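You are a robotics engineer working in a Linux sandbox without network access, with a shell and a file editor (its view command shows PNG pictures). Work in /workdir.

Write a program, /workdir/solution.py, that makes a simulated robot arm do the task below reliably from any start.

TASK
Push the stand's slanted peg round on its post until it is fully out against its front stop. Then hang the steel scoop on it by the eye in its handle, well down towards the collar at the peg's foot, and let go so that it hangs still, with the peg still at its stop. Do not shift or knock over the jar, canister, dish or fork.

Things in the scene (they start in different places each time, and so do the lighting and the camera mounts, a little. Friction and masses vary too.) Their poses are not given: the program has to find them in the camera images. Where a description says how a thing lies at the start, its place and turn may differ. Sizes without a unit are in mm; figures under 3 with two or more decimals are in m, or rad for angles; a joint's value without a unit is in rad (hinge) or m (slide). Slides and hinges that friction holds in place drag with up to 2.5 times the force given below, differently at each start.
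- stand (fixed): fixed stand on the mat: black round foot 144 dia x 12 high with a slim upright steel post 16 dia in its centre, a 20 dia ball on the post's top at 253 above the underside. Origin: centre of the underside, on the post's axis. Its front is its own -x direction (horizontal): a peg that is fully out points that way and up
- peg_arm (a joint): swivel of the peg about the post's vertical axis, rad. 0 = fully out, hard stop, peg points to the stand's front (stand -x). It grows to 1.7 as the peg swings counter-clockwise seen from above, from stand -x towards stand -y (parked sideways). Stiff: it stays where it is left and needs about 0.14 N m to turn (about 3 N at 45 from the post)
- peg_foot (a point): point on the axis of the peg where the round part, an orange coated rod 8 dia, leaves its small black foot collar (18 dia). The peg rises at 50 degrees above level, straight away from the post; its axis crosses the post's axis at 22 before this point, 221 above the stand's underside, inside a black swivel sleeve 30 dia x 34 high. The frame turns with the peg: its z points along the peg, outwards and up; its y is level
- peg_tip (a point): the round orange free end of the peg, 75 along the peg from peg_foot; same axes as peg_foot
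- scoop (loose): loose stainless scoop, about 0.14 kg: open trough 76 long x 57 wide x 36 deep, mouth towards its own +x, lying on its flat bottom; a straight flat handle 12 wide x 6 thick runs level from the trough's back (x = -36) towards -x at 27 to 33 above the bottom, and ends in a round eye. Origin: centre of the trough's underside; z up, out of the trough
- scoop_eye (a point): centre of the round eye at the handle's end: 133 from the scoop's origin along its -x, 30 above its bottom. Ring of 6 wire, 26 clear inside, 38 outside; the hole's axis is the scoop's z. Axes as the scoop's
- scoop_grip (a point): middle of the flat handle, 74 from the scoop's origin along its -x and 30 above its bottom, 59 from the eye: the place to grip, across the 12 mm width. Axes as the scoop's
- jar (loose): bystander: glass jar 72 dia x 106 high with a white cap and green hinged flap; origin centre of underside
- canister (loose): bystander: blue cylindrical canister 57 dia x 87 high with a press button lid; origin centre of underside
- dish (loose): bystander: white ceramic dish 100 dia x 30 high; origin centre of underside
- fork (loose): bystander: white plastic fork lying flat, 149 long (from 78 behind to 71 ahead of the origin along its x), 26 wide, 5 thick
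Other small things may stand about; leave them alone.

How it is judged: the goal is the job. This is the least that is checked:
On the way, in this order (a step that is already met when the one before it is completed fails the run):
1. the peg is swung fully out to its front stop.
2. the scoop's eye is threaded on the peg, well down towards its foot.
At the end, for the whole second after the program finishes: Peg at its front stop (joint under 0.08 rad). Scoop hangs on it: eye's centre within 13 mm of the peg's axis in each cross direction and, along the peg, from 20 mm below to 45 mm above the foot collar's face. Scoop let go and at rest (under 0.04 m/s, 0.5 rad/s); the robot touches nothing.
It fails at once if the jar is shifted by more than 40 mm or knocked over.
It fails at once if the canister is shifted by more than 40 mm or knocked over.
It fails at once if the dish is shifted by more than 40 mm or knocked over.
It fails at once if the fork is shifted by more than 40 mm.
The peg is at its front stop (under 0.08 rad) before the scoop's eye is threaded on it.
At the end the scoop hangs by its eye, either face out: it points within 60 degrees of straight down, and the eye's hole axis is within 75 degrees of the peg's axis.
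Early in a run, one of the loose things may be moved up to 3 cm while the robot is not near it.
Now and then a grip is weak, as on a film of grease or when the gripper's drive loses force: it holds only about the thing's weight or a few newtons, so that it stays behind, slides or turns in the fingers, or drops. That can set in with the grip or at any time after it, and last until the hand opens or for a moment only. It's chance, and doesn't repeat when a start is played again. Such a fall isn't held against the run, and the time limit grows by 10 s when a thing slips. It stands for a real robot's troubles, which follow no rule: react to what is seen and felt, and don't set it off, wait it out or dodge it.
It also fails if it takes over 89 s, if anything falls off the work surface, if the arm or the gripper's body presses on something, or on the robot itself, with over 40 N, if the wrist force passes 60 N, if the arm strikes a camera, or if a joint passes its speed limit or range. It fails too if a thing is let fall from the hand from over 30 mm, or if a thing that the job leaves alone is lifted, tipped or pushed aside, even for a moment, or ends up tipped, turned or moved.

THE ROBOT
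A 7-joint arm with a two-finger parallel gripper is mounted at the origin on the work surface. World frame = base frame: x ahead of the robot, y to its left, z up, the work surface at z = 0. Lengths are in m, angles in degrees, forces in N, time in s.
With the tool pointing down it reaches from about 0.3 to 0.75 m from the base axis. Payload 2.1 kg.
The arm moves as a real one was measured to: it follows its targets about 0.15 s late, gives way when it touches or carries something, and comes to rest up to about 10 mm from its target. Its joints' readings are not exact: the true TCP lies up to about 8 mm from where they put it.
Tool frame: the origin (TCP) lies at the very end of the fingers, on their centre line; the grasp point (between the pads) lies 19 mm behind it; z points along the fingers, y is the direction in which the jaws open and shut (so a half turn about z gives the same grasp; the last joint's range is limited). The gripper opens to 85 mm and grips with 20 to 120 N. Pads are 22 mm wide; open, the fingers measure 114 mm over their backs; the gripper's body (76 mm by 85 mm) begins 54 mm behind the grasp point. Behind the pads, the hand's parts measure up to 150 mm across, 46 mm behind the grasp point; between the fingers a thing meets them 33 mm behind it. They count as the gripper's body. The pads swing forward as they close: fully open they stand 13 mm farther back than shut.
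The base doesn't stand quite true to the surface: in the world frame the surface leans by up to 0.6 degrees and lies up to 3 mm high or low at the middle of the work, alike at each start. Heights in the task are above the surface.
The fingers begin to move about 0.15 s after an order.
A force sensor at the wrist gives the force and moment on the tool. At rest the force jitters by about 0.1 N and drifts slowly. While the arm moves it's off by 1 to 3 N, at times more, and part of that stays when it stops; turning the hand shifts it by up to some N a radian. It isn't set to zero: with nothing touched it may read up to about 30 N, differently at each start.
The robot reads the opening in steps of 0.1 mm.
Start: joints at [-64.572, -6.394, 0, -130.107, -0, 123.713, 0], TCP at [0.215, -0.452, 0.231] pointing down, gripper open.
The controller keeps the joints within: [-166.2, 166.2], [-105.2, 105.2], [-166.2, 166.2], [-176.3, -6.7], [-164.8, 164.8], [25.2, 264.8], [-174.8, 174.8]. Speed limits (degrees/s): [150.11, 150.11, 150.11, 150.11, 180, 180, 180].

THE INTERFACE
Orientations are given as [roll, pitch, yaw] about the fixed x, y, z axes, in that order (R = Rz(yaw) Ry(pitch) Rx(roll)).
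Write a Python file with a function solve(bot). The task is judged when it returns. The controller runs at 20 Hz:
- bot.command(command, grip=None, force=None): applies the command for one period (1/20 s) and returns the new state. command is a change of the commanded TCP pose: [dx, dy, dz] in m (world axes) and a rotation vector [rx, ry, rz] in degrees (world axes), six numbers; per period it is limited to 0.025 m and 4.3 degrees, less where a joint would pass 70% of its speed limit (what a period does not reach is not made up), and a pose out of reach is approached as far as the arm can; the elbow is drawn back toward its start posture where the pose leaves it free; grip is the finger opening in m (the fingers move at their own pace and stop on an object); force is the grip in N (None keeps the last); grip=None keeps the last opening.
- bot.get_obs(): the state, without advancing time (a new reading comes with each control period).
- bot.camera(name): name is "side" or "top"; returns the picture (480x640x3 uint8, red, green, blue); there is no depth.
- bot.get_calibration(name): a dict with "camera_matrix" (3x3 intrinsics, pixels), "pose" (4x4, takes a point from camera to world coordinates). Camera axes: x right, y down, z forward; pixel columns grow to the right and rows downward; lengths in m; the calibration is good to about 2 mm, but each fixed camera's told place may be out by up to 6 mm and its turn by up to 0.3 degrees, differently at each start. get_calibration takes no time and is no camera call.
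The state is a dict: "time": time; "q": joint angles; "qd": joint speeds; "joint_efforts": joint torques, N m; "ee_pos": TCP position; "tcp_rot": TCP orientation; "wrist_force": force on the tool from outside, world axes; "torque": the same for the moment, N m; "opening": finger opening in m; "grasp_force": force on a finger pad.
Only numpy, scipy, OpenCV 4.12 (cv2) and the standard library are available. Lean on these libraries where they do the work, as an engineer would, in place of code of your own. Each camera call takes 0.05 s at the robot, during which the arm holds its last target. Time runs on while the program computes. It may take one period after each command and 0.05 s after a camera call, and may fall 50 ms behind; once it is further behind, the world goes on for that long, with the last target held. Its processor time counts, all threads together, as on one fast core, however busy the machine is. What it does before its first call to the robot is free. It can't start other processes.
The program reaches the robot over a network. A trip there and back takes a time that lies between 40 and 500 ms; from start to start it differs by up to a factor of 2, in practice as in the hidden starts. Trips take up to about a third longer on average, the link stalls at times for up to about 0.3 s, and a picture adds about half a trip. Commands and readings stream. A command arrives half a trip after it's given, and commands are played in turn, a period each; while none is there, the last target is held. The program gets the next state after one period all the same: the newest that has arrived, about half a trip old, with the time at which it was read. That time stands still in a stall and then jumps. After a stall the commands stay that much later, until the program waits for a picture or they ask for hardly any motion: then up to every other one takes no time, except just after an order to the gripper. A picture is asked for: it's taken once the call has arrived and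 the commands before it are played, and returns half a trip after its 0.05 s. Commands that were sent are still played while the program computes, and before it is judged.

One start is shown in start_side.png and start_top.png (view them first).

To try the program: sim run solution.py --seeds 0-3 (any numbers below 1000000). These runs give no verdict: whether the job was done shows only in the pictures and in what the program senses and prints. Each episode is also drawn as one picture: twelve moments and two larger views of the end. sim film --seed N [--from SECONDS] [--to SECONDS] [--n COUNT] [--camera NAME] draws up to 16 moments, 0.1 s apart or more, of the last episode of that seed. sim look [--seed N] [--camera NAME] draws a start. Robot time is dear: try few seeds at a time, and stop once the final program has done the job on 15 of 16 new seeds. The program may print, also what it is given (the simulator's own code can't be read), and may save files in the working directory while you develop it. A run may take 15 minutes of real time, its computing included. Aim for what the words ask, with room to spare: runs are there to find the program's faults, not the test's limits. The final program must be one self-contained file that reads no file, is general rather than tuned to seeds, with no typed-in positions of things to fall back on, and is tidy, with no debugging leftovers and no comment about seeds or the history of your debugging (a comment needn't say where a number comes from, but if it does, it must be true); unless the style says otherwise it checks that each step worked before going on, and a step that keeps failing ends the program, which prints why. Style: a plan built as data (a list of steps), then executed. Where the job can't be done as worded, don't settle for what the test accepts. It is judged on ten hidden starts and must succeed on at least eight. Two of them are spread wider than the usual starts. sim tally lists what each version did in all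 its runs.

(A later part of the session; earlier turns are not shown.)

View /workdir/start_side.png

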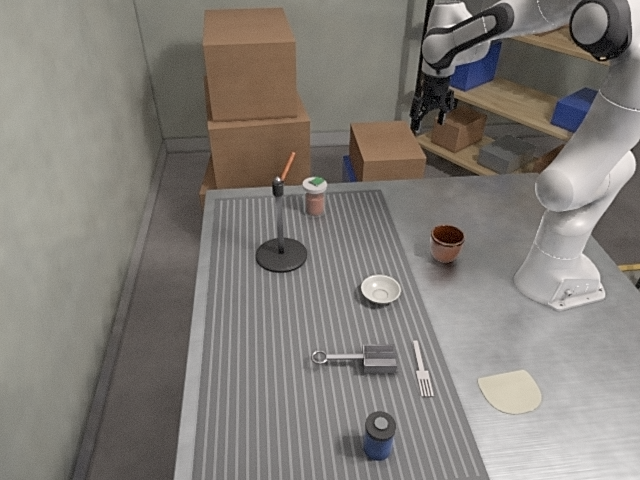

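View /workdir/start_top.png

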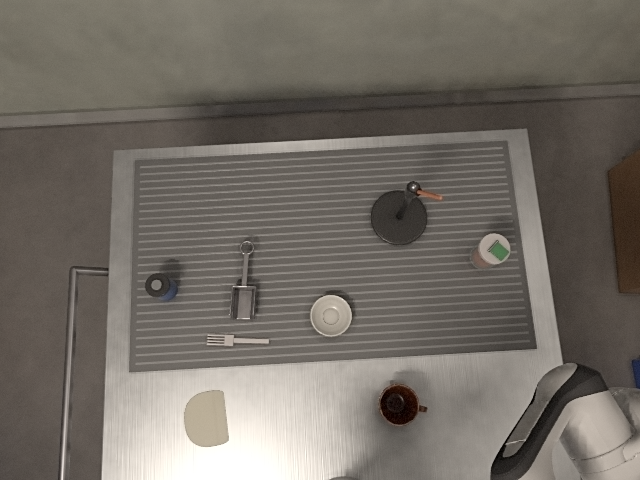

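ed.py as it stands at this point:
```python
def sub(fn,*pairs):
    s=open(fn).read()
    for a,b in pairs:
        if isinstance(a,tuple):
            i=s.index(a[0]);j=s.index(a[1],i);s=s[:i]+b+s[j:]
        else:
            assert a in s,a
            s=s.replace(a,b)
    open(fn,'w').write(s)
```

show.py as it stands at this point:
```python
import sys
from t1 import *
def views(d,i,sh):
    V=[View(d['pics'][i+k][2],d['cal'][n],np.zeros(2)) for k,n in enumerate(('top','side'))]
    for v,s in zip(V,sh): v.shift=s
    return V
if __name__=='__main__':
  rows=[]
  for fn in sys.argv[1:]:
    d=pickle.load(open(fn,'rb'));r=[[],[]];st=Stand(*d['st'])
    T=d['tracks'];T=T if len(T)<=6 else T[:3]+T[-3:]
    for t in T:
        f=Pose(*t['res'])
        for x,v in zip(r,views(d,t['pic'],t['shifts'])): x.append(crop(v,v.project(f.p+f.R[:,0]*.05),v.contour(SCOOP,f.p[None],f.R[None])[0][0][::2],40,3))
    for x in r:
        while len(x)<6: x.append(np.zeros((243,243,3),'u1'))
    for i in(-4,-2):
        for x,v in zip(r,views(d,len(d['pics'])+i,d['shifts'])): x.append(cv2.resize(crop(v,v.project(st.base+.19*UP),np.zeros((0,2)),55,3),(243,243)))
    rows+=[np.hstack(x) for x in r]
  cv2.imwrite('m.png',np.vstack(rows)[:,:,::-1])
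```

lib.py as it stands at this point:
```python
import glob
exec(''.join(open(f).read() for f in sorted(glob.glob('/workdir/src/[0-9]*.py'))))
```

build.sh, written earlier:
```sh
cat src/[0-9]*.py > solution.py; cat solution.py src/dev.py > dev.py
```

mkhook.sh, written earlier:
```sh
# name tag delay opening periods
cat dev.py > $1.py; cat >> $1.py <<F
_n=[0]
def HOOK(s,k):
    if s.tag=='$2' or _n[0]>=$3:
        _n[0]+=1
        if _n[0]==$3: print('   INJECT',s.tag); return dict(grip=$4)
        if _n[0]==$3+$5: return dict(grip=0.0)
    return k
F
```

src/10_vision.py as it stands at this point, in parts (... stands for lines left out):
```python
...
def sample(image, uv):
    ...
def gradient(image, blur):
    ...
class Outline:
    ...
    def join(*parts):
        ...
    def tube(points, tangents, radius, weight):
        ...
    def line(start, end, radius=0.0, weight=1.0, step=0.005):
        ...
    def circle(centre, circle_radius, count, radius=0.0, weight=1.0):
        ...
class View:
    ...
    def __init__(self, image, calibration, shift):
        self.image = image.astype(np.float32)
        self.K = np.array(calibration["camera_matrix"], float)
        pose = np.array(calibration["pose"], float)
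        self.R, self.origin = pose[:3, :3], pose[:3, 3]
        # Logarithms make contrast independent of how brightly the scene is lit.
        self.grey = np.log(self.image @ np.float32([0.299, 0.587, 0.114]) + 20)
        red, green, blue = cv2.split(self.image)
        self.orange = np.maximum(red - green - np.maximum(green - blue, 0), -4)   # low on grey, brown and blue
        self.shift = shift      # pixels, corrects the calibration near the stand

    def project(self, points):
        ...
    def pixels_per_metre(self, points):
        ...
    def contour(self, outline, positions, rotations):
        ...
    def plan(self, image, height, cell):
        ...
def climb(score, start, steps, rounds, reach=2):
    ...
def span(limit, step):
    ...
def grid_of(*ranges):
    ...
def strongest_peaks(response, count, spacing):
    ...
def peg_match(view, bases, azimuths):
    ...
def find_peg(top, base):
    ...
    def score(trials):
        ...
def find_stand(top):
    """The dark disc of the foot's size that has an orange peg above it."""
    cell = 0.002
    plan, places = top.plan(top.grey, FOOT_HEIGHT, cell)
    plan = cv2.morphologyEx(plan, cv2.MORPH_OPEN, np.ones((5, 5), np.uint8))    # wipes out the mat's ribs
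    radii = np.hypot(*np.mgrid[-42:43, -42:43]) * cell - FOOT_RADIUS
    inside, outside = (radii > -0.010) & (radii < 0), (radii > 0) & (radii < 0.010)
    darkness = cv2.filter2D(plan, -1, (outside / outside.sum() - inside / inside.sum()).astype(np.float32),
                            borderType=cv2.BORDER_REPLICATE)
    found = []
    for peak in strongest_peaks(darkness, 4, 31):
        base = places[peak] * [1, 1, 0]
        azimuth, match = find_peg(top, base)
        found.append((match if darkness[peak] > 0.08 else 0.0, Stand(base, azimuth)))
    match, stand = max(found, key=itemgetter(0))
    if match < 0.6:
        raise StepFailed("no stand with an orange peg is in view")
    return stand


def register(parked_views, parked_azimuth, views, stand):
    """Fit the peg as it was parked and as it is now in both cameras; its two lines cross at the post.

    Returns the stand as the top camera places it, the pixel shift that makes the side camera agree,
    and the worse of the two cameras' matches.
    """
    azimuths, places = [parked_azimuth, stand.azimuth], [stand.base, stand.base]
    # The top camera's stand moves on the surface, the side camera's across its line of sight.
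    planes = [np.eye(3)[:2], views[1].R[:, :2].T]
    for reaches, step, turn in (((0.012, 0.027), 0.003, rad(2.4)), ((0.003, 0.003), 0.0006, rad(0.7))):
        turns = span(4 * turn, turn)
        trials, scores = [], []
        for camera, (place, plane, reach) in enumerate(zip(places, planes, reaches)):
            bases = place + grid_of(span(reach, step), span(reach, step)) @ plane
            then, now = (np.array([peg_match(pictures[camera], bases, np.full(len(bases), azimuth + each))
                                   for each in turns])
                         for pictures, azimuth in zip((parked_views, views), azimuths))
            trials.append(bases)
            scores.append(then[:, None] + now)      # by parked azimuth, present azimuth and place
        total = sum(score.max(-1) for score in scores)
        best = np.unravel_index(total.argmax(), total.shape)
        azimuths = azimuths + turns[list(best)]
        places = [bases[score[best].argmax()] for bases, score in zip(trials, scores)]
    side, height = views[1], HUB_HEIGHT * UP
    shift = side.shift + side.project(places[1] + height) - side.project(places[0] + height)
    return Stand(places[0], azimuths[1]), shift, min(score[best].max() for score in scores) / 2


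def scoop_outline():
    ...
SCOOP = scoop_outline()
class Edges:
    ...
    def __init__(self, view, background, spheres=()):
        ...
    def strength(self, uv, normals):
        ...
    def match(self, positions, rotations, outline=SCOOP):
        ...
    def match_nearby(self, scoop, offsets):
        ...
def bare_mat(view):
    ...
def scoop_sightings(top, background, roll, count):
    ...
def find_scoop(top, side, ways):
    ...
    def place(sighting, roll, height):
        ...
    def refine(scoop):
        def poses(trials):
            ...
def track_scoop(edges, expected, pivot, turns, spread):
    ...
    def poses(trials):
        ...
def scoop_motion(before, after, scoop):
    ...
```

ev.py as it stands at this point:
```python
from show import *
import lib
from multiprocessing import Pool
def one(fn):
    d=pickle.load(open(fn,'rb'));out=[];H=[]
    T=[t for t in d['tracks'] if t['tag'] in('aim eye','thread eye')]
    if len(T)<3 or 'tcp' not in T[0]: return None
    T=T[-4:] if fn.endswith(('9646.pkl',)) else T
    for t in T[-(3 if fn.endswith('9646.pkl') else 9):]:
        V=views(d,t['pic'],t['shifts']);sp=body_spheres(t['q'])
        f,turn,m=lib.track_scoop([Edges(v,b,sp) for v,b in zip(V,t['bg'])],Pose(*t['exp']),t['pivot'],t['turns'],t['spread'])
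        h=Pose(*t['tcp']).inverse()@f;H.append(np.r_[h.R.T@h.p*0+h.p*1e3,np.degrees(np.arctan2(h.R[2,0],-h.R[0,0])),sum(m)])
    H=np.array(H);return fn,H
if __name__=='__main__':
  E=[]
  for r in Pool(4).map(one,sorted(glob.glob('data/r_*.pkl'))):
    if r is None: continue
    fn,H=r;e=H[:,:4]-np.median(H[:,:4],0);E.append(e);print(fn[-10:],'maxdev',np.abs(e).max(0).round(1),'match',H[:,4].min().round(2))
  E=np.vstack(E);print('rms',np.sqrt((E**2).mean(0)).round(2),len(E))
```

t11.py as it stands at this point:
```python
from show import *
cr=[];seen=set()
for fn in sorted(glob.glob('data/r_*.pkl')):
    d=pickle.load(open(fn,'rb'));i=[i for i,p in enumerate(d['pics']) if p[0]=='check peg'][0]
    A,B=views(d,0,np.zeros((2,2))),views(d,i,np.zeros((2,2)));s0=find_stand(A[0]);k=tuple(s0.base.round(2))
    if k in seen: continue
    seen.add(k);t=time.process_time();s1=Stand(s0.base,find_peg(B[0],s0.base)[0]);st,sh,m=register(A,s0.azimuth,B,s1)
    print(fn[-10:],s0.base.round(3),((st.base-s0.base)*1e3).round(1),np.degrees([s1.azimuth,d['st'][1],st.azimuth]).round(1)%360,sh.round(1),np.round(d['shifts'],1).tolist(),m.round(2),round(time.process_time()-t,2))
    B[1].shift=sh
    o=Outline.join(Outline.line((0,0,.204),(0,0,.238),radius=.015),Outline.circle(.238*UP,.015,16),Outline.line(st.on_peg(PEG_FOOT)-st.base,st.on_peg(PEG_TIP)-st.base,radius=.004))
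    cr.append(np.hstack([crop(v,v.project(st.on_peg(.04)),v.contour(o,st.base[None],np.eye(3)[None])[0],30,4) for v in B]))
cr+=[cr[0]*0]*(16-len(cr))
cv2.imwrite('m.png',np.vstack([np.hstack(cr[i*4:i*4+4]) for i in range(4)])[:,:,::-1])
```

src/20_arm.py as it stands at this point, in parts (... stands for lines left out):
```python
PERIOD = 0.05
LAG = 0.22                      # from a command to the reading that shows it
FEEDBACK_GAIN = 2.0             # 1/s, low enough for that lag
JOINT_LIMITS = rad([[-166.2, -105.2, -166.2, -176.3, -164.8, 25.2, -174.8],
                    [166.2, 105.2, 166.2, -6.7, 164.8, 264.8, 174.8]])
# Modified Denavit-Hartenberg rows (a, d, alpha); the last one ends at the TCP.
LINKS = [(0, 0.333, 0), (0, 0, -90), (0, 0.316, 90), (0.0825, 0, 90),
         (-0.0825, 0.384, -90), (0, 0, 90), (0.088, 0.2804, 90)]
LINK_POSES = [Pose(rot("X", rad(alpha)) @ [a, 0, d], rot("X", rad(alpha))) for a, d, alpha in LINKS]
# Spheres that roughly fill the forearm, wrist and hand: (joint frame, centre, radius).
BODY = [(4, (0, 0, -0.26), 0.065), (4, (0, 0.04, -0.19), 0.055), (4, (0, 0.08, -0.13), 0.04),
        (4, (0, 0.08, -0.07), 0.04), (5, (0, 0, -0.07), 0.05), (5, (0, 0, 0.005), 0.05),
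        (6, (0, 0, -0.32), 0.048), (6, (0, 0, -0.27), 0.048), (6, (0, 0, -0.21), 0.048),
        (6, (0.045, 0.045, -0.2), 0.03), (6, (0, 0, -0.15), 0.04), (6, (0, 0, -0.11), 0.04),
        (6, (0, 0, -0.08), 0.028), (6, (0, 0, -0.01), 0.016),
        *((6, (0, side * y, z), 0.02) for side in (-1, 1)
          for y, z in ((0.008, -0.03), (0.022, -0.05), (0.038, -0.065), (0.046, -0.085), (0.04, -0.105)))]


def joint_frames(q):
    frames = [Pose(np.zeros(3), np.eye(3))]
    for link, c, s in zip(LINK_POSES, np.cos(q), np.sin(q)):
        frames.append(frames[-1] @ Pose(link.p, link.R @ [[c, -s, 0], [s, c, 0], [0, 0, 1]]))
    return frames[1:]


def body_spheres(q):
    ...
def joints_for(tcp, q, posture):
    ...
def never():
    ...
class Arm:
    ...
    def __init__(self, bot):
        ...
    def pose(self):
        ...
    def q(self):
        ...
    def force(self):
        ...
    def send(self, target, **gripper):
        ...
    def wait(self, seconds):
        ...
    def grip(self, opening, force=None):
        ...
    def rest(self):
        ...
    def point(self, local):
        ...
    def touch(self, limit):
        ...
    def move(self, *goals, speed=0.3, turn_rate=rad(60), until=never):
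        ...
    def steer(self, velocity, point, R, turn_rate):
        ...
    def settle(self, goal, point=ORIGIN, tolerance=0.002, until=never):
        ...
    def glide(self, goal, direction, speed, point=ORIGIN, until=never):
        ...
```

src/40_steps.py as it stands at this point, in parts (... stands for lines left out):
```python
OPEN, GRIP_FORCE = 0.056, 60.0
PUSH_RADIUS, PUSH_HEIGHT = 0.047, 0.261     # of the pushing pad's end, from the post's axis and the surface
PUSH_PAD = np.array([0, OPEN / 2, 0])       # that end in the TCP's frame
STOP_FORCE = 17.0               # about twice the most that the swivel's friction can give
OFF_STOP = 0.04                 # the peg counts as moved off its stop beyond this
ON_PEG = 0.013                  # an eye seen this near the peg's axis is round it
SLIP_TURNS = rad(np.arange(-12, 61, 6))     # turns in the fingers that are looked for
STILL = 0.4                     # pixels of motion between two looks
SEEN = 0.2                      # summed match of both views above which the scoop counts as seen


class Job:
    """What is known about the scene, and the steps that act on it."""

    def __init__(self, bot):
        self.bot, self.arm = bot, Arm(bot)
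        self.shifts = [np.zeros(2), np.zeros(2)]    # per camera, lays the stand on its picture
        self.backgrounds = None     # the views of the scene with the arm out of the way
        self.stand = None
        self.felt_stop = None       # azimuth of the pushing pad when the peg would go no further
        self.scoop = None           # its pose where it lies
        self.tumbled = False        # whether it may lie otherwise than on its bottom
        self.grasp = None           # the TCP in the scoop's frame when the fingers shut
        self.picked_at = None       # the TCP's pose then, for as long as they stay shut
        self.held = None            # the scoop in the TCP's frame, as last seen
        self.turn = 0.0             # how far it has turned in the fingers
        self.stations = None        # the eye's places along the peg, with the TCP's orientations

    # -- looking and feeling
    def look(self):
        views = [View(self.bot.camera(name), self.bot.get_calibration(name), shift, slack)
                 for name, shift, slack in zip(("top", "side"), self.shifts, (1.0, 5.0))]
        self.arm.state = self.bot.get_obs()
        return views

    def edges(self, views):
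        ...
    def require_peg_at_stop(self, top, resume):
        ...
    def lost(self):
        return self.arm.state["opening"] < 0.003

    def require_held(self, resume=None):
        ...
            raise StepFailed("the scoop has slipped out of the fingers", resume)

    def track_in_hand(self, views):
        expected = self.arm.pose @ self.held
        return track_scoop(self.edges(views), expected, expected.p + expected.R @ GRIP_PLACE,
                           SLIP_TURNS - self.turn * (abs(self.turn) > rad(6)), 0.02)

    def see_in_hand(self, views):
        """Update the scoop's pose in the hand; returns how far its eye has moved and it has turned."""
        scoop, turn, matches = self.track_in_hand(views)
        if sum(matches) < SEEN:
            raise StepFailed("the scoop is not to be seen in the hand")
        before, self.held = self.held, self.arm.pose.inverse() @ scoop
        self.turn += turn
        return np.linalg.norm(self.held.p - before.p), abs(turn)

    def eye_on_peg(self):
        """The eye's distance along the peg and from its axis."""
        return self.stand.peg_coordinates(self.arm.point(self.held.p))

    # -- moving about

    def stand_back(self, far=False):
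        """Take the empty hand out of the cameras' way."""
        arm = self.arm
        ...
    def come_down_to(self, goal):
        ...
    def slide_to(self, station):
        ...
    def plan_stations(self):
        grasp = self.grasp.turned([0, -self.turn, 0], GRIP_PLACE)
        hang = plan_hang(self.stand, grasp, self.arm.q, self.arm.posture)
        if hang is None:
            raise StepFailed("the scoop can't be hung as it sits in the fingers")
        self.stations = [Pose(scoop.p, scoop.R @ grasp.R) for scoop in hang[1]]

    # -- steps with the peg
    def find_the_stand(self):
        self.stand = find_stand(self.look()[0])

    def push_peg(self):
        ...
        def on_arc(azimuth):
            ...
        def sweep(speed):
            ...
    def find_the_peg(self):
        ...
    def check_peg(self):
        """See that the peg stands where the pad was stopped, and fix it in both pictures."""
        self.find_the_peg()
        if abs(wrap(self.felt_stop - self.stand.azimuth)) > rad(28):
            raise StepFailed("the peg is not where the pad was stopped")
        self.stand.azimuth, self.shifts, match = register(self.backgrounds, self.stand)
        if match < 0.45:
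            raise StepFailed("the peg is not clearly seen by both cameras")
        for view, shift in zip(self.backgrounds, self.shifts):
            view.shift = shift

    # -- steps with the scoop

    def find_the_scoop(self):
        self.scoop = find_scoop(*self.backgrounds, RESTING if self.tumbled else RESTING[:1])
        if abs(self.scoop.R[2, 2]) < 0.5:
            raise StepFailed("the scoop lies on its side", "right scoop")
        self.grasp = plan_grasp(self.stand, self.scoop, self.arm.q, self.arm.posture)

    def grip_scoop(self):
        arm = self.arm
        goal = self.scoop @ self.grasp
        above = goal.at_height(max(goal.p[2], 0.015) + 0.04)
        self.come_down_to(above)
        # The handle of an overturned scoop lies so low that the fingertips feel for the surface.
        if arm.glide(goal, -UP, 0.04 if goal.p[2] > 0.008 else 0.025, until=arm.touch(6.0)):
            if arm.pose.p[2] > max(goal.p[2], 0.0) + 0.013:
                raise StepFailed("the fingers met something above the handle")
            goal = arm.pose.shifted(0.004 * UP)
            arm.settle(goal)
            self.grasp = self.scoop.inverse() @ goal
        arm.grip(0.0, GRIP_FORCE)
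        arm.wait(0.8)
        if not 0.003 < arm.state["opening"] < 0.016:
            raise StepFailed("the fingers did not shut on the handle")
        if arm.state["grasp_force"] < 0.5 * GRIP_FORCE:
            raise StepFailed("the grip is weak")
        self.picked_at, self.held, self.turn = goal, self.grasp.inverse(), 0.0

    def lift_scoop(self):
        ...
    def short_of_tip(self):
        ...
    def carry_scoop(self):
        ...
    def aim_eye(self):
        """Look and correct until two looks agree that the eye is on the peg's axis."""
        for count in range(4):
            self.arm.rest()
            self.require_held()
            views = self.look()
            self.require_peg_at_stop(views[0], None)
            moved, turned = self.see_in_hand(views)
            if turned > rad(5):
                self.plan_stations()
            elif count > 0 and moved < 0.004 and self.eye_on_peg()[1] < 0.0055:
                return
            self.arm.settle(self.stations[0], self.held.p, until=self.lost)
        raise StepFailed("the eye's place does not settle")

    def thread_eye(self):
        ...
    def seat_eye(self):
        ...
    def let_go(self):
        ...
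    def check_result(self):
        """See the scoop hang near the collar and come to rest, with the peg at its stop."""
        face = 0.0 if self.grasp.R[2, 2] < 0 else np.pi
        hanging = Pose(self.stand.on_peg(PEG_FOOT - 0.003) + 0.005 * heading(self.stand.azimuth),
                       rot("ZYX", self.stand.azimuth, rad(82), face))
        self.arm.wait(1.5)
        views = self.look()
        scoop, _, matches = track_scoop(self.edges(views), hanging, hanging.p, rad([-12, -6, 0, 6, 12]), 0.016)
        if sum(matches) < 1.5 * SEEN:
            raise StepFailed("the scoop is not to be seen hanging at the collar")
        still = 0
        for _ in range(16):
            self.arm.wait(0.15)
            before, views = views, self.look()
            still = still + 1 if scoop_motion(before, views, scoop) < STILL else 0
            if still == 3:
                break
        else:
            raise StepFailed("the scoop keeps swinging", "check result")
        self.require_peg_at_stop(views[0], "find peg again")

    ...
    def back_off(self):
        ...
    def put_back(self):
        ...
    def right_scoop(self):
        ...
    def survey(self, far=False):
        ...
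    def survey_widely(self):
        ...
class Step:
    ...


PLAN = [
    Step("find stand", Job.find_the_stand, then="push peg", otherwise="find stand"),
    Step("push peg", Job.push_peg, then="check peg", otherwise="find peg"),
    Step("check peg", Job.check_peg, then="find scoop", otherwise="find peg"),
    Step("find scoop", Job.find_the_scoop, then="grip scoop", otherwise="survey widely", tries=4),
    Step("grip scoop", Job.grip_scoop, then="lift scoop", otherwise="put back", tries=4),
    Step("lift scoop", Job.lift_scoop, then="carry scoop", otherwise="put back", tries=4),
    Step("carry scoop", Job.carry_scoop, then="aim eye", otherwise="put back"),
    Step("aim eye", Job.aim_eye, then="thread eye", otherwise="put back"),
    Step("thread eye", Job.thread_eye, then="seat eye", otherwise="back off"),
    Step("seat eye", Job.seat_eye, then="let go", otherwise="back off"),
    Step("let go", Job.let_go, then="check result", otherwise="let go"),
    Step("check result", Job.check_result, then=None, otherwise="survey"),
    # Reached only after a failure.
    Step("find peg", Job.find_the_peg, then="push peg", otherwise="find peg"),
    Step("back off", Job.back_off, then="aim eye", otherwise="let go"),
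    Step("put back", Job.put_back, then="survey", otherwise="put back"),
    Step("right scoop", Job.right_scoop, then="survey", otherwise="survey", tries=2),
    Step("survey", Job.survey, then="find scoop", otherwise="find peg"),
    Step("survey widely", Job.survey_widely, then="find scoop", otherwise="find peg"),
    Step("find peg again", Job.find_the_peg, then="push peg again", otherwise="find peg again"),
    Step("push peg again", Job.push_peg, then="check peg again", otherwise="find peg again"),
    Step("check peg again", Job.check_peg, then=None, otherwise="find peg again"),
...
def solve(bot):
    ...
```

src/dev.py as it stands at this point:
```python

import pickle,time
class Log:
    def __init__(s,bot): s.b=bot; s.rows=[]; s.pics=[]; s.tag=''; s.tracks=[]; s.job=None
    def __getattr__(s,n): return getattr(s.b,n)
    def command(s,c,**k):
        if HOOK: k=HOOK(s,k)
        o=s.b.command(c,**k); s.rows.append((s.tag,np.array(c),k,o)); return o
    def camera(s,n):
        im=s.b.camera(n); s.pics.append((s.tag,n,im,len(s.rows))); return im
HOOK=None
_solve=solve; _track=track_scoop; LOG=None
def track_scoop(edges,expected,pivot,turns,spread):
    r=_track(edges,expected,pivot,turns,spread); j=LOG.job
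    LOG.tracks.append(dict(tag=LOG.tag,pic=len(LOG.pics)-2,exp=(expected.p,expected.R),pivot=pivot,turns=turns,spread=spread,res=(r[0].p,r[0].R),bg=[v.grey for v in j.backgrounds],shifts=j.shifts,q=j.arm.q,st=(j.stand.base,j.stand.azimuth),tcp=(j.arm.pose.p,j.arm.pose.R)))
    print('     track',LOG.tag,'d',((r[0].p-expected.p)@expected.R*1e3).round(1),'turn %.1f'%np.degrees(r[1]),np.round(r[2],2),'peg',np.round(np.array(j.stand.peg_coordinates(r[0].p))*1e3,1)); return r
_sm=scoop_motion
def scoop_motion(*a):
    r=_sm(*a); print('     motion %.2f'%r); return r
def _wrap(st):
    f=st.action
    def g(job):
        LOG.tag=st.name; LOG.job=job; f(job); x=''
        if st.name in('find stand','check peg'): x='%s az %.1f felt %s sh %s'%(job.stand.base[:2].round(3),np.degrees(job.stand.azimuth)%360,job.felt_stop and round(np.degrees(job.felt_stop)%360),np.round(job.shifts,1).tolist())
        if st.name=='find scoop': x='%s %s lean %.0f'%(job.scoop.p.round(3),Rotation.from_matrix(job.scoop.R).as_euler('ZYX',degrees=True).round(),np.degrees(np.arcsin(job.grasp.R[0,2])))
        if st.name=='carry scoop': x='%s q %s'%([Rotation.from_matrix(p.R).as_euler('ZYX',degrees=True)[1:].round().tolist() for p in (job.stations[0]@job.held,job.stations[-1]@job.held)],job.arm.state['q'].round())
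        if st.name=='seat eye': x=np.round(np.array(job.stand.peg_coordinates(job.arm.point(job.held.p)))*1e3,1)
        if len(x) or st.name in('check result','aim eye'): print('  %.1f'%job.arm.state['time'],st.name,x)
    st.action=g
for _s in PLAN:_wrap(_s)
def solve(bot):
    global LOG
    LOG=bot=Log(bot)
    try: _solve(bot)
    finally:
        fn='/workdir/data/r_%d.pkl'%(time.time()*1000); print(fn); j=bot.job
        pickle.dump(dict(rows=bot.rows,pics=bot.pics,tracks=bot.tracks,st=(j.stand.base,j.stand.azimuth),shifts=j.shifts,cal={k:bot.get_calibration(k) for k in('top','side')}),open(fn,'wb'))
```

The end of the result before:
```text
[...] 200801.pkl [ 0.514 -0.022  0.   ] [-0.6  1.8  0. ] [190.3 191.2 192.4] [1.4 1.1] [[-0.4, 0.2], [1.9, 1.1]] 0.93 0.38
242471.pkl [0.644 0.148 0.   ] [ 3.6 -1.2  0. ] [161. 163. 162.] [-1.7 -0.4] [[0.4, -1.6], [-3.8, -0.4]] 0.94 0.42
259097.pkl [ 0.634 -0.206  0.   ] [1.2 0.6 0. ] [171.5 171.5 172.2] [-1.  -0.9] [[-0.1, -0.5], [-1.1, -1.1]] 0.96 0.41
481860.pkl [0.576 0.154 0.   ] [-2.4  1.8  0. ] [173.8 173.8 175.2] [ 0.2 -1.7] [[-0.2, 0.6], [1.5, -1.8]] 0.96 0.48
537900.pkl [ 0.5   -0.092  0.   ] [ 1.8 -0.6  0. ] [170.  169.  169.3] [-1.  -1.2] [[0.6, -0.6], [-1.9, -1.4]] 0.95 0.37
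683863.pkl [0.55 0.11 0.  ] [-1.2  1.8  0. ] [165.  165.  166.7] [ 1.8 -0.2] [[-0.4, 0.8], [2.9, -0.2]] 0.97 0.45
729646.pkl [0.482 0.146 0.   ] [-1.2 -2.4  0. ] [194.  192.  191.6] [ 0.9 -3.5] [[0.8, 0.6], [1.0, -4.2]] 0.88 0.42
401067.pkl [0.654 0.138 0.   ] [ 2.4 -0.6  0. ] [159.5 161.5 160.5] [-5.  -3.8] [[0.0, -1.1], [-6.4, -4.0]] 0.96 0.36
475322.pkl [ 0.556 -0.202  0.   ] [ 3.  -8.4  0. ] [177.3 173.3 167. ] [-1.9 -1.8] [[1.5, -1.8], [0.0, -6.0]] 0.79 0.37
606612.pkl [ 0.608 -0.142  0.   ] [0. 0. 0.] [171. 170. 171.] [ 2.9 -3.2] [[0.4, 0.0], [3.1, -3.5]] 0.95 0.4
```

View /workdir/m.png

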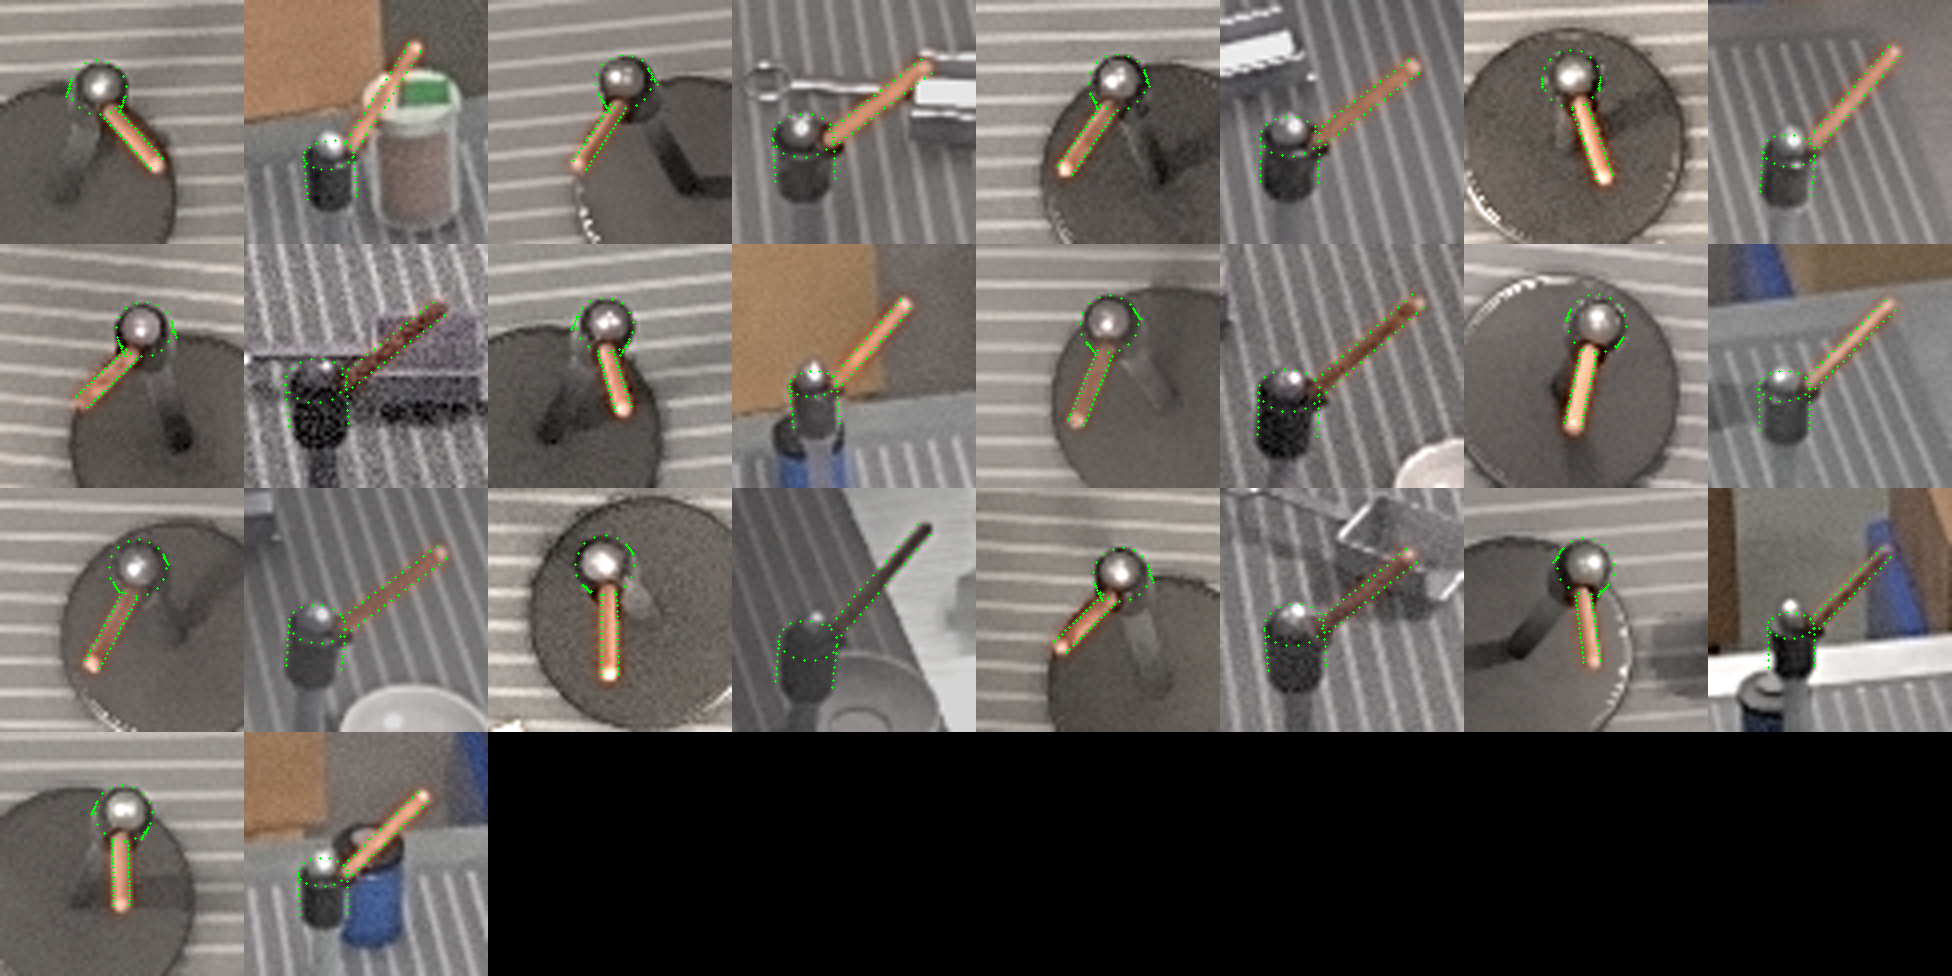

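```bash
cd /workdir; python - <<'E'
from ed import sub
sub('src/10_vision.py',
("""        raise StepFailed("no stand with an orange peg is in view")
    return stand
""","""        raise StepFailed("no stand with an orange peg is in view")

    def score(trials):      # a shadow beside the foot misleads, so the peg has its say too
        offsets = trials * [1, 1, 0]
        return peg_match(top, stand.base + offsets, stand.azimuth + trials[:, 2]) - 300 * (offsets ** 2).sum(1)
    trials = grid_of(span(0.01, 0.002), span(0.01, 0.002), span(rad(10), rad(2)))
    best = trials[score(trials).argmax()]
    return Stand(stand.base + best * [1, 1, 0], stand.azimuth + best[2])
"""))
E
python t11.py | cut -c1-75
cat > ev.py <<'E'
from show import *
import lib
from multiprocessing import Pool
def one(a):
    fn,var=a
    d=pickle.load(open(fn,'rb'));H=[]
    T=[t for t in d['tracks'] if t['tag'] in('aim eye','thread eye')]
    if len(T)<3 or 'tcp' not in T[0]: return None
    if fn.endswith('9646.pkl'): T=T[-3:]
    if fn.endswith('5322.pkl'): T=T[:4]
    for t in T:
        V=views(d,t['pic'],t['shifts']);sp=body_spheres(t['q']);z=np.array([b[1][2] if b[0]==6 else -1 for b in BODY])
        if var[0]==1: sp=sp[z<-.02]
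        if var[0]==2: sp=sp[z<-.04]
        if var[0]==3: sp[:,3]-=.004*(z>-.09);sp=sp[z<-.02]
        lib.EDGE_SCALE=var[1]
        f,turn,m=lib.track_scoop([Edges(v,b,sp) for v,b in zip(V,t['bg'])],Pose(*t['exp']),t['pivot'],t['turns'],t['spread'])
        h=Pose(*t['tcp']).inverse()@f;H.append(np.r_[h.p*1e3,np.degrees(np.arctan2(h.R[2,0],-h.R[0,0])),sum(m)])
    H=np.array(H);return fn,H
if __name__=='__main__':
 P=Pool(4)
 for var in eval(sys.argv[1]):
  E=[];M=[]
  for r in P.map(one,[(f,var) for f in sorted(glob.glob('data/r_*.pkl'))]):
    if r is None: continue
    fn,H=r;e=H[:,:4]-np.median(H[:,:4],0);E.append(e);M.append(H[:,4].min())
  print(var,[float(np.hypot(e[:,0],e[:,1]).max().round(1)) for e in E],np.round(min(M),2));E=np.vstack(E);print('   rms',np.sqrt((E**2).mean(0)).round(2),len(E))
E
python ev.py "[(0,.07),(1,.07),(2,.07),(3,.07),(1,.12),(2,.12),(1,.04)]"
```

```text
908807.pkl [ 0.638 -0.122  0.   ] [ 0.6 -0.6  0. ] [200.  199.  199.3] [-1.
913228.pkl [0.666 0.18  0.   ] [0.6 2.4 0. ] [161.5 162.3 164.6] [ 1.1 -0.9
930332.pkl [0.604 0.098 0.   ] [0.6 1.8 0. ] [159.  161.  161.4] [ 3.7 -1.8
200801.pkl [ 0.514 -0.02   0.   ] [-0.6 -0.   0. ] [192.5 191.2 192.5] [1.3
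242471.pkl [0.646 0.148 0.   ] [ 1.2 -1.2  0. ] [162.5 163.  162.1] [-2.  -
259097.pkl [ 0.636 -0.206  0.   ] [-0.6  0.6  0. ] [171.3 171.5 172. ] [-1.
481860.pkl [0.576 0.154 0.   ] [-2.4  1.8  0. ] [173.8 173.8 175.2] [ 0.2 -
537900.pkl [ 0.5   -0.092  0.   ] [ 1.8 -0.6  0. ] [170.  169.  169.3] [-1.
683863.pkl [0.55 0.11 0.  ] [-1.2  1.8  0. ] [165.  165.  166.7] [ 1.8 -0.2
729646.pkl [0.482 0.142 0.   ] [-0.6  1.2  0. ] [189.3 192.  190.7] [ 1.  -
401067.pkl [0.656 0.138 0.   ] [ 0.6 -0.6  0. ] [161.  161.5 161. ] [-5.  -
475322.pkl [ 0.558 -0.208  0.   ] [ 1.2 -2.4  0. ] [169.8 173.3 167.1] [-2.
606612.pkl [ 0.608 -0.142  0.   ] [0. 0. 0.] [171. 170. 171.] [ 2.9 -3.2] [
(0, 0.07) [3.6, 1.4, 1.9, 2.2, 1.8, 1.4, 2.5, 4.3, 2.8, 2.7, 3.2, 5.4] 0.26
   rms [1.47 1.09 1.69 0.62] 48
(1, 0.07) [2.9, 1.3, 2.1, 2.6, 1.8, 1.7, 3.3, 4.2, 2.8, 2.8, 4.3, 6.7] 0.3
   rms [1.67 1.14 1.78 0.6 ] 48
(2, 0.07) [2.7, 1.4, 1.8, 2.2, 2.2, 1.1, 1.1, 2.1, 2.5, 2.8, 2.6, 7.8] 0.34
   rms [1.72 0.73 1.45 0.66] 48
(3, 0.07) [1.5, 1.8, 1.9, 2.2, 2.0, 2.1, 2.7, 2.2, 1.0, 2.6, 1.9, 7.3] 0.32
   rms [1.62 1.   1.44 0.58] 48
(1, 0.12) [1.5, 1.7, 1.9, 3.4, 1.2, 1.4, 0.6, 4.4, 1.7, 2.6, 4.6, 4.2] 0.23
   rms [1.39 0.81 1.48 0.67] 48
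(2, 0.12) [1.0, 2.0, 2.4, 3.2, 2.8, 1.8, 1.1, 1.8, 1.6, 2.5, 1.8, 7.4] 0.27
   rms [1.55 0.78 1.81 0.88] 48
(1, 0.04) [3.3, 2.5, 2.2, 2.5, 2.3, 1.0, 2.7, 3.4, 1.9, 3.2, 4.0, 5.4] 0.34
   rms [1.6  1.08 1.89 0.74] 48
```

```bash
cd /workdir; python - <<'E'
from ed import sub
sub('ev.py',("    for t in T:\n        V=views(d,t['pic'],t['shifts'])","""    i=[i for i,p in enumerate(d['pics']) if p[0]=='check peg'][0]
    A,B=views(d,0,np.zeros((2,2))),views(d,i,np.zeros((2,2)));s0=find_stand(A[0]);st,sh,m=register(A,s0.azimuth,B,Stand(s0.base,find_peg(B[0],s0.base)[0]))
    for t in T:
        V=views(d,t['pic'],[np.zeros(2),sh] if var[3] else t['shifts'])"""),
("        h=Pose","""        if var[2]:
            E=Edges(V[0],t['bg'][0],sp);off=grid_of(span(.0048,.0006),span(.0048,.0006))@V[0].R[:,:2].T
            EYE=Outline.join(Outline.circle(ORIGIN,RING_RADIUS,36,radius=WIRE_RADIUS),*[Outline.line((.02,s*.006,.003),(.04,s*.006,.003),step=.004) for s in(-1,1)])
            sc=E.match(f.p+off,np.tile(f.R,(len(off),1,1)),EYE)-var[2]*(off**2).sum(1);f=f.shifted(off[sc.argmax()]);m=[sc.max()]
        h=Pose"""))
E
python ev.py "[(0,.07,0,1),(2,.07,0,1),(3,.07,0,1),(2,.1,0,1),(2,.07,1000,1),(2,.1,1000,1),(2,.1,1000,0),(3,.1,1000,1)]"
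```

```text
(0, 0.07, 0, 1) [2.0, 1.5, 2.1, 3.1, 3.1, 1.2, 0.7, 0.6, 2.8, 2.7, 3.2, 2.6] 0.26
   rms [1.26 0.86 1.31 0.52] 48
(2, 0.07, 0, 1) [3.5, 1.8, 2.5, 2.6, 2.2, 1.3, 0.7, 2.6, 2.8, 2.5, 2.4, 2.9] 0.34
   rms [1.33 0.73 1.44 0.59] 48
(3, 0.07, 0, 1) [4.4, 1.8, 1.8, 1.7, 3.0, 1.3, 0.8, 1.0, 2.3, 2.7, 2.5, 2.3] 0.32
   rms [1.17 0.83 1.5  0.67] 48
(2, 0.1, 0, 1) [4.2, 1.5, 3.9, 4.0, 3.0, 1.3, 0.7, 3.2, 2.5, 2.5, 2.1, 2.1] 0.29
   rms [1.36 0.85 1.53 0.79] 48
(2, 0.07, 1000, 1) [3.2, 1.6, 1.6, 1.9, 2.0, 1.4, 0.7, 0.9, 2.3, 3.9, 1.8, 2.4] 0.22
   rms [0.97 0.93 1.44 0.59] 48
(2, 0.1, 1000, 1) [3.8, 1.1, 1.3, 3.2, 2.7, 1.2, 1.1, 1.1, 1.7, 4.0, 1.0, 2.6] 0.19
   rms [1.03 0.91 1.46 0.79] 48
(2, 0.1, 1000, 0) [0.8, 1.0, 2.6, 1.2, 2.2, 0.9, 1.1, 1.3, 1.5, 4.5, 1.1, 5.3] 0.18
   rms [1.23 0.86 1.31 0.74] 48
(3, 0.1, 1000, 1) [4.6, 1.1, 2.1, 1.6, 2.5, 1.2, 1.1, 1.6, 1.3, 2.3, 1.5, 1.3] 0.18
   rms [1.07 0.77 1.4  0.94] 48
```

```bash
cd /workdir; python - <<'E'
from ed import sub
sub('src/20_arm.py',(("BODY = [","\n\ndef joint_frames"),'''BODY = [(4, (0, 0, -0.26), 0.065), (4, (0, 0.04, -0.19), 0.055), (4, (0, 0.08, -0.13), 0.04),
        (4, (0, 0.08, -0.07), 0.04), (5, (0, 0, -0.07), 0.05), (5, (0, 0, 0.005), 0.05),
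        (6, (0, 0, -0.32), 0.048), (6, (0, 0, -0.27), 0.048), (6, (0, 0, -0.21), 0.048),
        (6, (0.045, 0.045, -0.2), 0.03), (6, (0, 0, -0.15), 0.04), (6, (0, 0, -0.11), 0.04),
        (6, (0, 0, -0.08), 0.028),
        *((6, (0, side * y, z), 0.02) for side in (-1, 1)
          for y, z in ((0.022, -0.05), (0.038, -0.065), (0.046, -0.085), (0.04, -0.105)))]
'''),("forearm, wrist and hand:","forearm, wrist and hand down to the pads:"))
sub('src/40_steps.py',
("        self.shifts = [np.zeros(2), np.zeros(2)]    # per camera, lays the stand on its picture\n","        self.side_shift = np.zeros(2)       # pixels that make the side camera agree with the top one\n        self.parked = None          # the views and the peg's azimuth before it was pushed\n"),
(("        views = [View(","        self.arm.state"),'''        views = [View(self.bot.camera(name), self.bot.get_calibration(name), shift)
                 for name, shift in (("top", np.zeros(2)), ("side", self.side_shift))]
'''),
("        self.stand = find_stand(self.look()[0])\n","        views = self.look()\n        self.stand = find_stand(views[0])\n        self.parked = views, self.stand.azimuth\n"),
(("        self.stand.azimuth, self.shifts","    # -- steps with the scoop"),'''        self.backgrounds[1].shift = np.zeros(2)
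        self.stand, self.side_shift, match = register(*self.parked, self.backgrounds, self.stand)
        self.backgrounds[1].shift = self.side_shift
        if match < 0.4:
            raise StepFailed("the peg is not clearly seen by both cameras")

'''),
(("    def see_in_hand","    def eye_on_peg"),'''    def see_in_hand(self, views):
        """Update the scoop's pose in the hand; returns whether this look agrees with the last."""
        scoop, turn, matches = self.track_in_hand(views)
        if sum(matches) < SEEN:
            raise StepFailed("the scoop is not to be seen in the hand")
        held = self.arm.pose.inverse() @ scoop
        agrees = self.seen and np.linalg.norm(held.p - self.held.p) < 0.007 and abs(turn) < rad(5)
        self.held = Pose((held.p + self.held.p) / 2, held.R) if agrees else held
        self.turn += turn
        self.seen = True
        return agrees

'''),
("        self.turn = 0.0  ","        self.seen = False           # or only as planned\n        self.turn = 0.0  "),
("self.picked_at, self.held, self.turn = goal, self.grasp.inverse(), 0.0","self.picked_at, self.held, self.seen, self.turn = goal, self.grasp.inverse(), False, 0.0"),
(("        for count in range(4):","            self.arm.settle(self.stations[0]"),'''        for _ in range(5):
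            self.arm.rest()
            self.require_held()
            views = self.look()
            self.require_peg_at_stop(views[0], None)
            agrees = self.see_in_hand(views)
            if abs(self.turn - self.planned_turn) > rad(6):
                self.plan_stations()
            elif agrees and self.eye_on_peg()[1] < 0.005:
                return
'''),
("        self.stations = [Pose(scoop.p, scoop.R @ grasp.R) for scoop in hang[1]]\n","        self.stations = [Pose(scoop.p, scoop.R @ grasp.R) for scoop in hang[1]]\n        self.planned_turn = self.turn\n"),
("with the TCP's orientations\n","with the TCP's orientations\n        self.planned_turn = 0.0     # the turn they were planned for\n"),
("pixels, corrects the calibration near the stand","x") if 0 else ("SEEN = 0.2 ","SEEN = 0.2 "))
sub('src/10_vision.py',("shift = side.shift + side.project","shift = side.shift + side.project"))
s=open('src/dev.py').read().replace("j.shifts","[np.zeros(2),j.side_shift]").replace("job.shifts","job.side_shift");open('src/dev.py','w').write(s)
E
sh build.sh; sh mkhook.sh h1 "lift scoop" 12 0.0123 3; sh mkhook.sh h2 "carry scoop" 15 0.0123 2
cat dev.py > h3.py; cat >> h3.py <<'E'
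_st={s.name:s for s in PLAN}; _lift=_st['lift scoop'].action; _c=[0]; FLIP=False
def lift(job):
    _c[0]+=1
    if _c[0]==1:
        a=job.arm; print('   INJECT lay on side'); a.move(a.target.shifted(.07*UP)); a.move(a.target.turned(job.scoop.R[:,0]*rad(80)*np.sign(job.scoop.p[1]-job.stand.base[1]),a.target.p),turn_rate=rad(35)); a.rest(); a.grip(.03); a.wait(.7); a.grip(0); a.wait(.6)
        a.move(a.target.shifted(.1*UP)); a.move(overhead(job.picked_at,.25),turn_rate=rad(35)); job.require_held()
    _lift(job)
_st['lift scoop'].action=lift
_right=_st['right scoop'].action
def right(job):
    if FLIP: job.scoop=Pose(job.scoop.p-.026*job.scoop.R[:,2],job.scoop.R@rot('X',np.pi)); print('   INJECT overturn')
    _right(job)
_st['right scoop'].action=right
E
sed 's/FLIP=False/FLIP=True/' h3.py > h4.py
(sim run h1.py --seeds 12 > o1; sim run h2.py --seeds 14 > o2; sim run h3.py --seeds 15 >o3;sim run h4.py --seeds 3 >o4); cat o1 o2 o3 o4| grep -v motion
```

```text
seed 12: ran (59.68 s, 1.4 s of it while the program computed)
  peaks (forces smoothed over 0.04 s; joint_speed as a share of its limit): {'wrist_N': 24.38, 'joint_speed': 0.38}
  printed:
      0.3 find stand [ 0.558 -0.208] az 217.5 felt None sh [0.0, 0.0]
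      12.2 check peg [ 0.559 -0.21 ] az 166.4 felt 182 sh [-1.7, -2.1]
      12.2 find scoop [0.594 0.193 0.03 ] [149.   0.   0.] lean 12
       INJECT lift scoop
         track lift scoop d [23.5 -1.  40.8] turn 41.0 [0.01 0.18] peg [ -5.2 427.2]
    20.9 s, lift scoop: the scoop has turned in the fingers
      29.8 find scoop [0.587 0.194 0.03 ] [148.   0.   0.] lean 12
         track lift scoop d [2.2 2.  3.5] turn -1.5 [0.01 0.33] peg [-41.5 420.9]
      42.4 carry scoop [[60.0, 0.0], [60.0, 0.0]] q [  -6.  -32.  -26. -169.  -24.  183.    5.]
         track aim eye d [ 5.  -1.  11.8] turn 0.0 [0.15 0.36] peg [136.1  15.8]
         track aim eye d [-0.2 -0.6 -0.3] turn -0.5 [0.15 0.33] peg [115.2   3.3]
      45.2 aim eye 
         track thread eye d [-2.1 -3.8  2.4] turn 0.0 [0.12 0.32] peg [54.7  4.7]
      51.9 seat eye [25.1  6.4]
         track check result d [ 3.3 -0.8 -1.8] turn -5.5 [0.31 0.4 ] peg [18.7  5.1]
      58.3 check result 
    Done: the scoop hangs on the peg, and the peg is at its stop.
    /workdir/data/r_1799221351847.pkl
seed 12 drawn, picture: /workdir/pics/film_36_12.png
1 run
seed 14: stopped at 18.41 s: the arm or the gripper's body pressed on something with over 40 N (18.41 s, 0.05 s of it while the program computed)
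  peaks (forces smoothed over 0.04 s; joint_speed as a share of its limit): {'wrist_N': 36.05, 'joint_speed': 0.74}
  printed:
      0.3 find stand [ 0.538 -0.112] az 268.5 felt None sh [0.0, 0.0]
    /workdir/data/r_1799221422433.pkl
seed 14 drawn, picture: /workdir/pics/film_37_14.png
1 run
seed 15: ran (84.31 s, 2.65 s of it while the program computed)
  peaks (forces smoothed over 0.04 s; joint_speed as a share of its limit): {'wrist_N': 23.49, 'joint_speed': 0.48}
  printed:
      0.3 find stand [0.536 0.138] az 237.3 felt None sh [0.0, 0.0]
      13.8 check peg [0.536 0.139] az 161.7 felt 169 sh [2.3, -1.9]
      13.8 find scoop [ 0.677 -0.149  0.03 ] [158.   0.   0.] lean 12
       INJECT lay on side
         track lift scoop d [ 7.9 -1.4  1.2] turn 17.5 [0.03 0.28] peg [-28.5 343.3]
    30.8 s, lift scoop: the scoop has turned in the fingers
    39.8 s, find scoop: no scoop is to be seen lying on the surface (match 0.56)
    43.7 s, find scoop: the scoop lies on its side
      55.5 find scoop [ 0.649 -0.185  0.03 ] [162.   0.   0.] lean 12
         track lift scoop d [ 1.8 -2.  -2.5] turn 1.5 [0.01 0.32] peg [-224.   284.8]
      67.8 carry scoop [[60.0, 0.0], [60.0, 0.0]] q [  -9.  -42.   45. -163.  -20.  158.   69.]
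         track aim eye d [ 3.4 -2.9  7.7] turn 1.0 [0.13 0.3 ] peg [136.8  12. ]
         track aim eye d [ 2.2  0.3 -0.2] turn -1.0 [0.16 0.24] peg [116.4   3.6]
      70.4 aim eye 
         track thread eye d [ 2.4  1.7 -0.9] turn 0.5 [0.13 0.24] peg [50.2  3.3]
      76.8 seat eye [26.   8.7]
         track check result d [ 7.8 -1.3 -1.7] turn -6.0 [0.24 0.34] peg [15.7  8.6]
      82.9 check result 
    Done: the scoop hangs on the peg, and the peg is at its stop.
    /workdir/data/r_1799221717727.pkl
seed 15 drawn, picture: /workdir/pics/film_38_15.png
1 run
seed 3: stopped at 18.62 s: the arm or the gripper's body pressed on something with over 40 N (18.62 s, 0.07 s of it while the program computed)
  peaks (forces smoothed over 0.04 s; joint_speed as a share of its limit): {'wrist_N': 45.16, 'joint_speed': 0.75}
  printed:
      0.3 find stand [ 0.518 -0.104] az 266.3 felt None sh [0.0, 0.0]
    /workdir/data/r_1799221796927.pkl
seed 3 drawn, picture: /workdir/pics/film_39_3.png
1 run
```

View /workdir/pics/film_37_14.png

```bash
cd /workdir; ls data/r_1799221422433.pkl data/r_1799221796927.pkl; sim film --seed 3 --from 3 --to 18.6 --n 16
```

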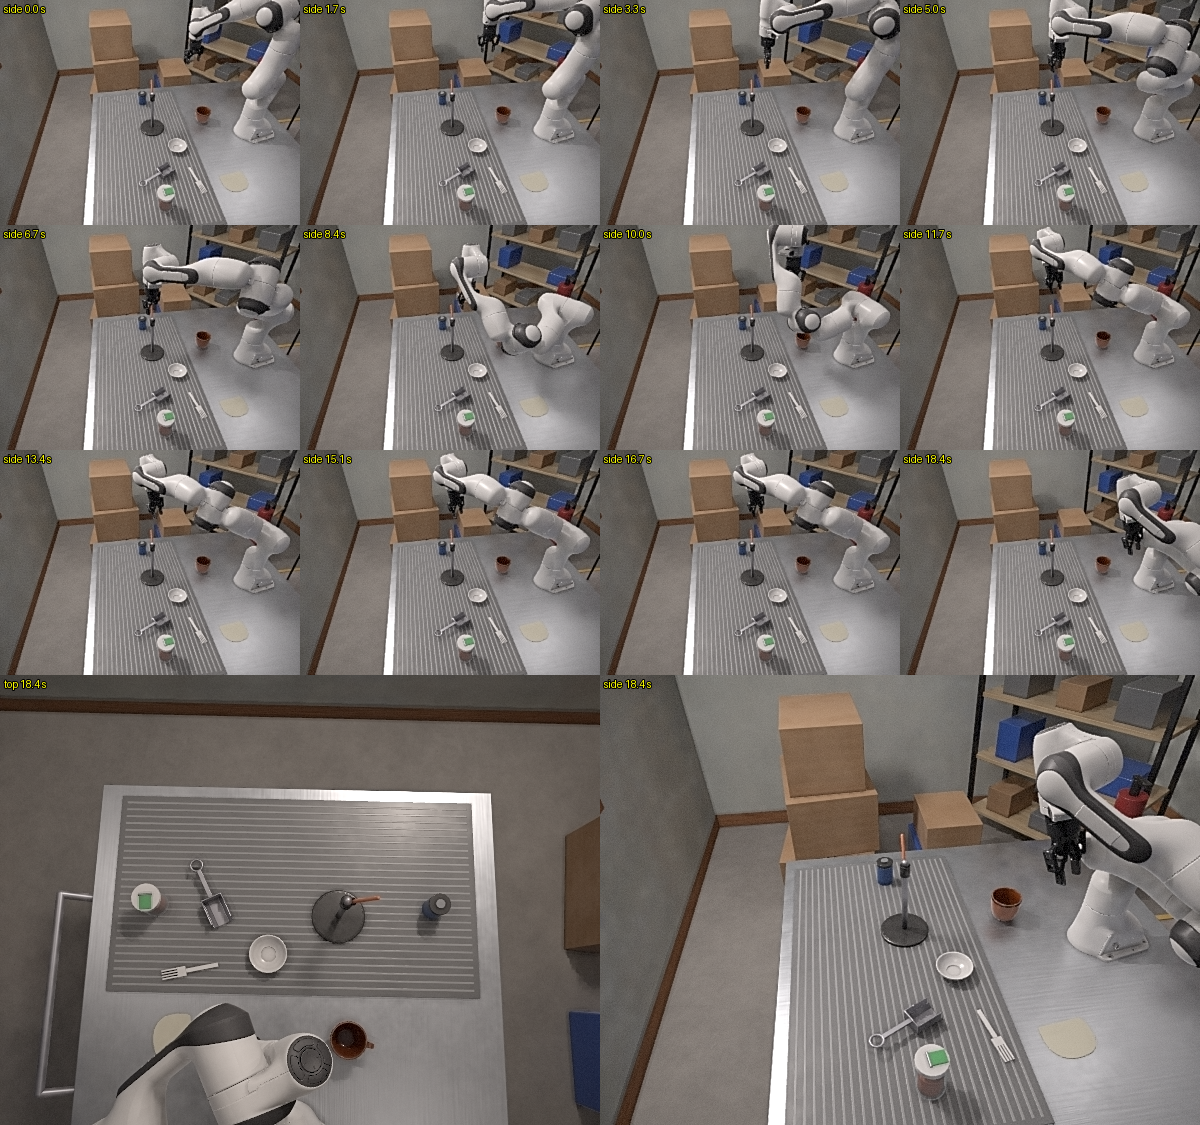

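```text
picture: /workdir/pics/part_1_3.png
ls: cannot access 'data/r_1799221422433.pkl': No such file or directory
ls: cannot access 'data/r_1799221796927.pkl': No such file or directory
```

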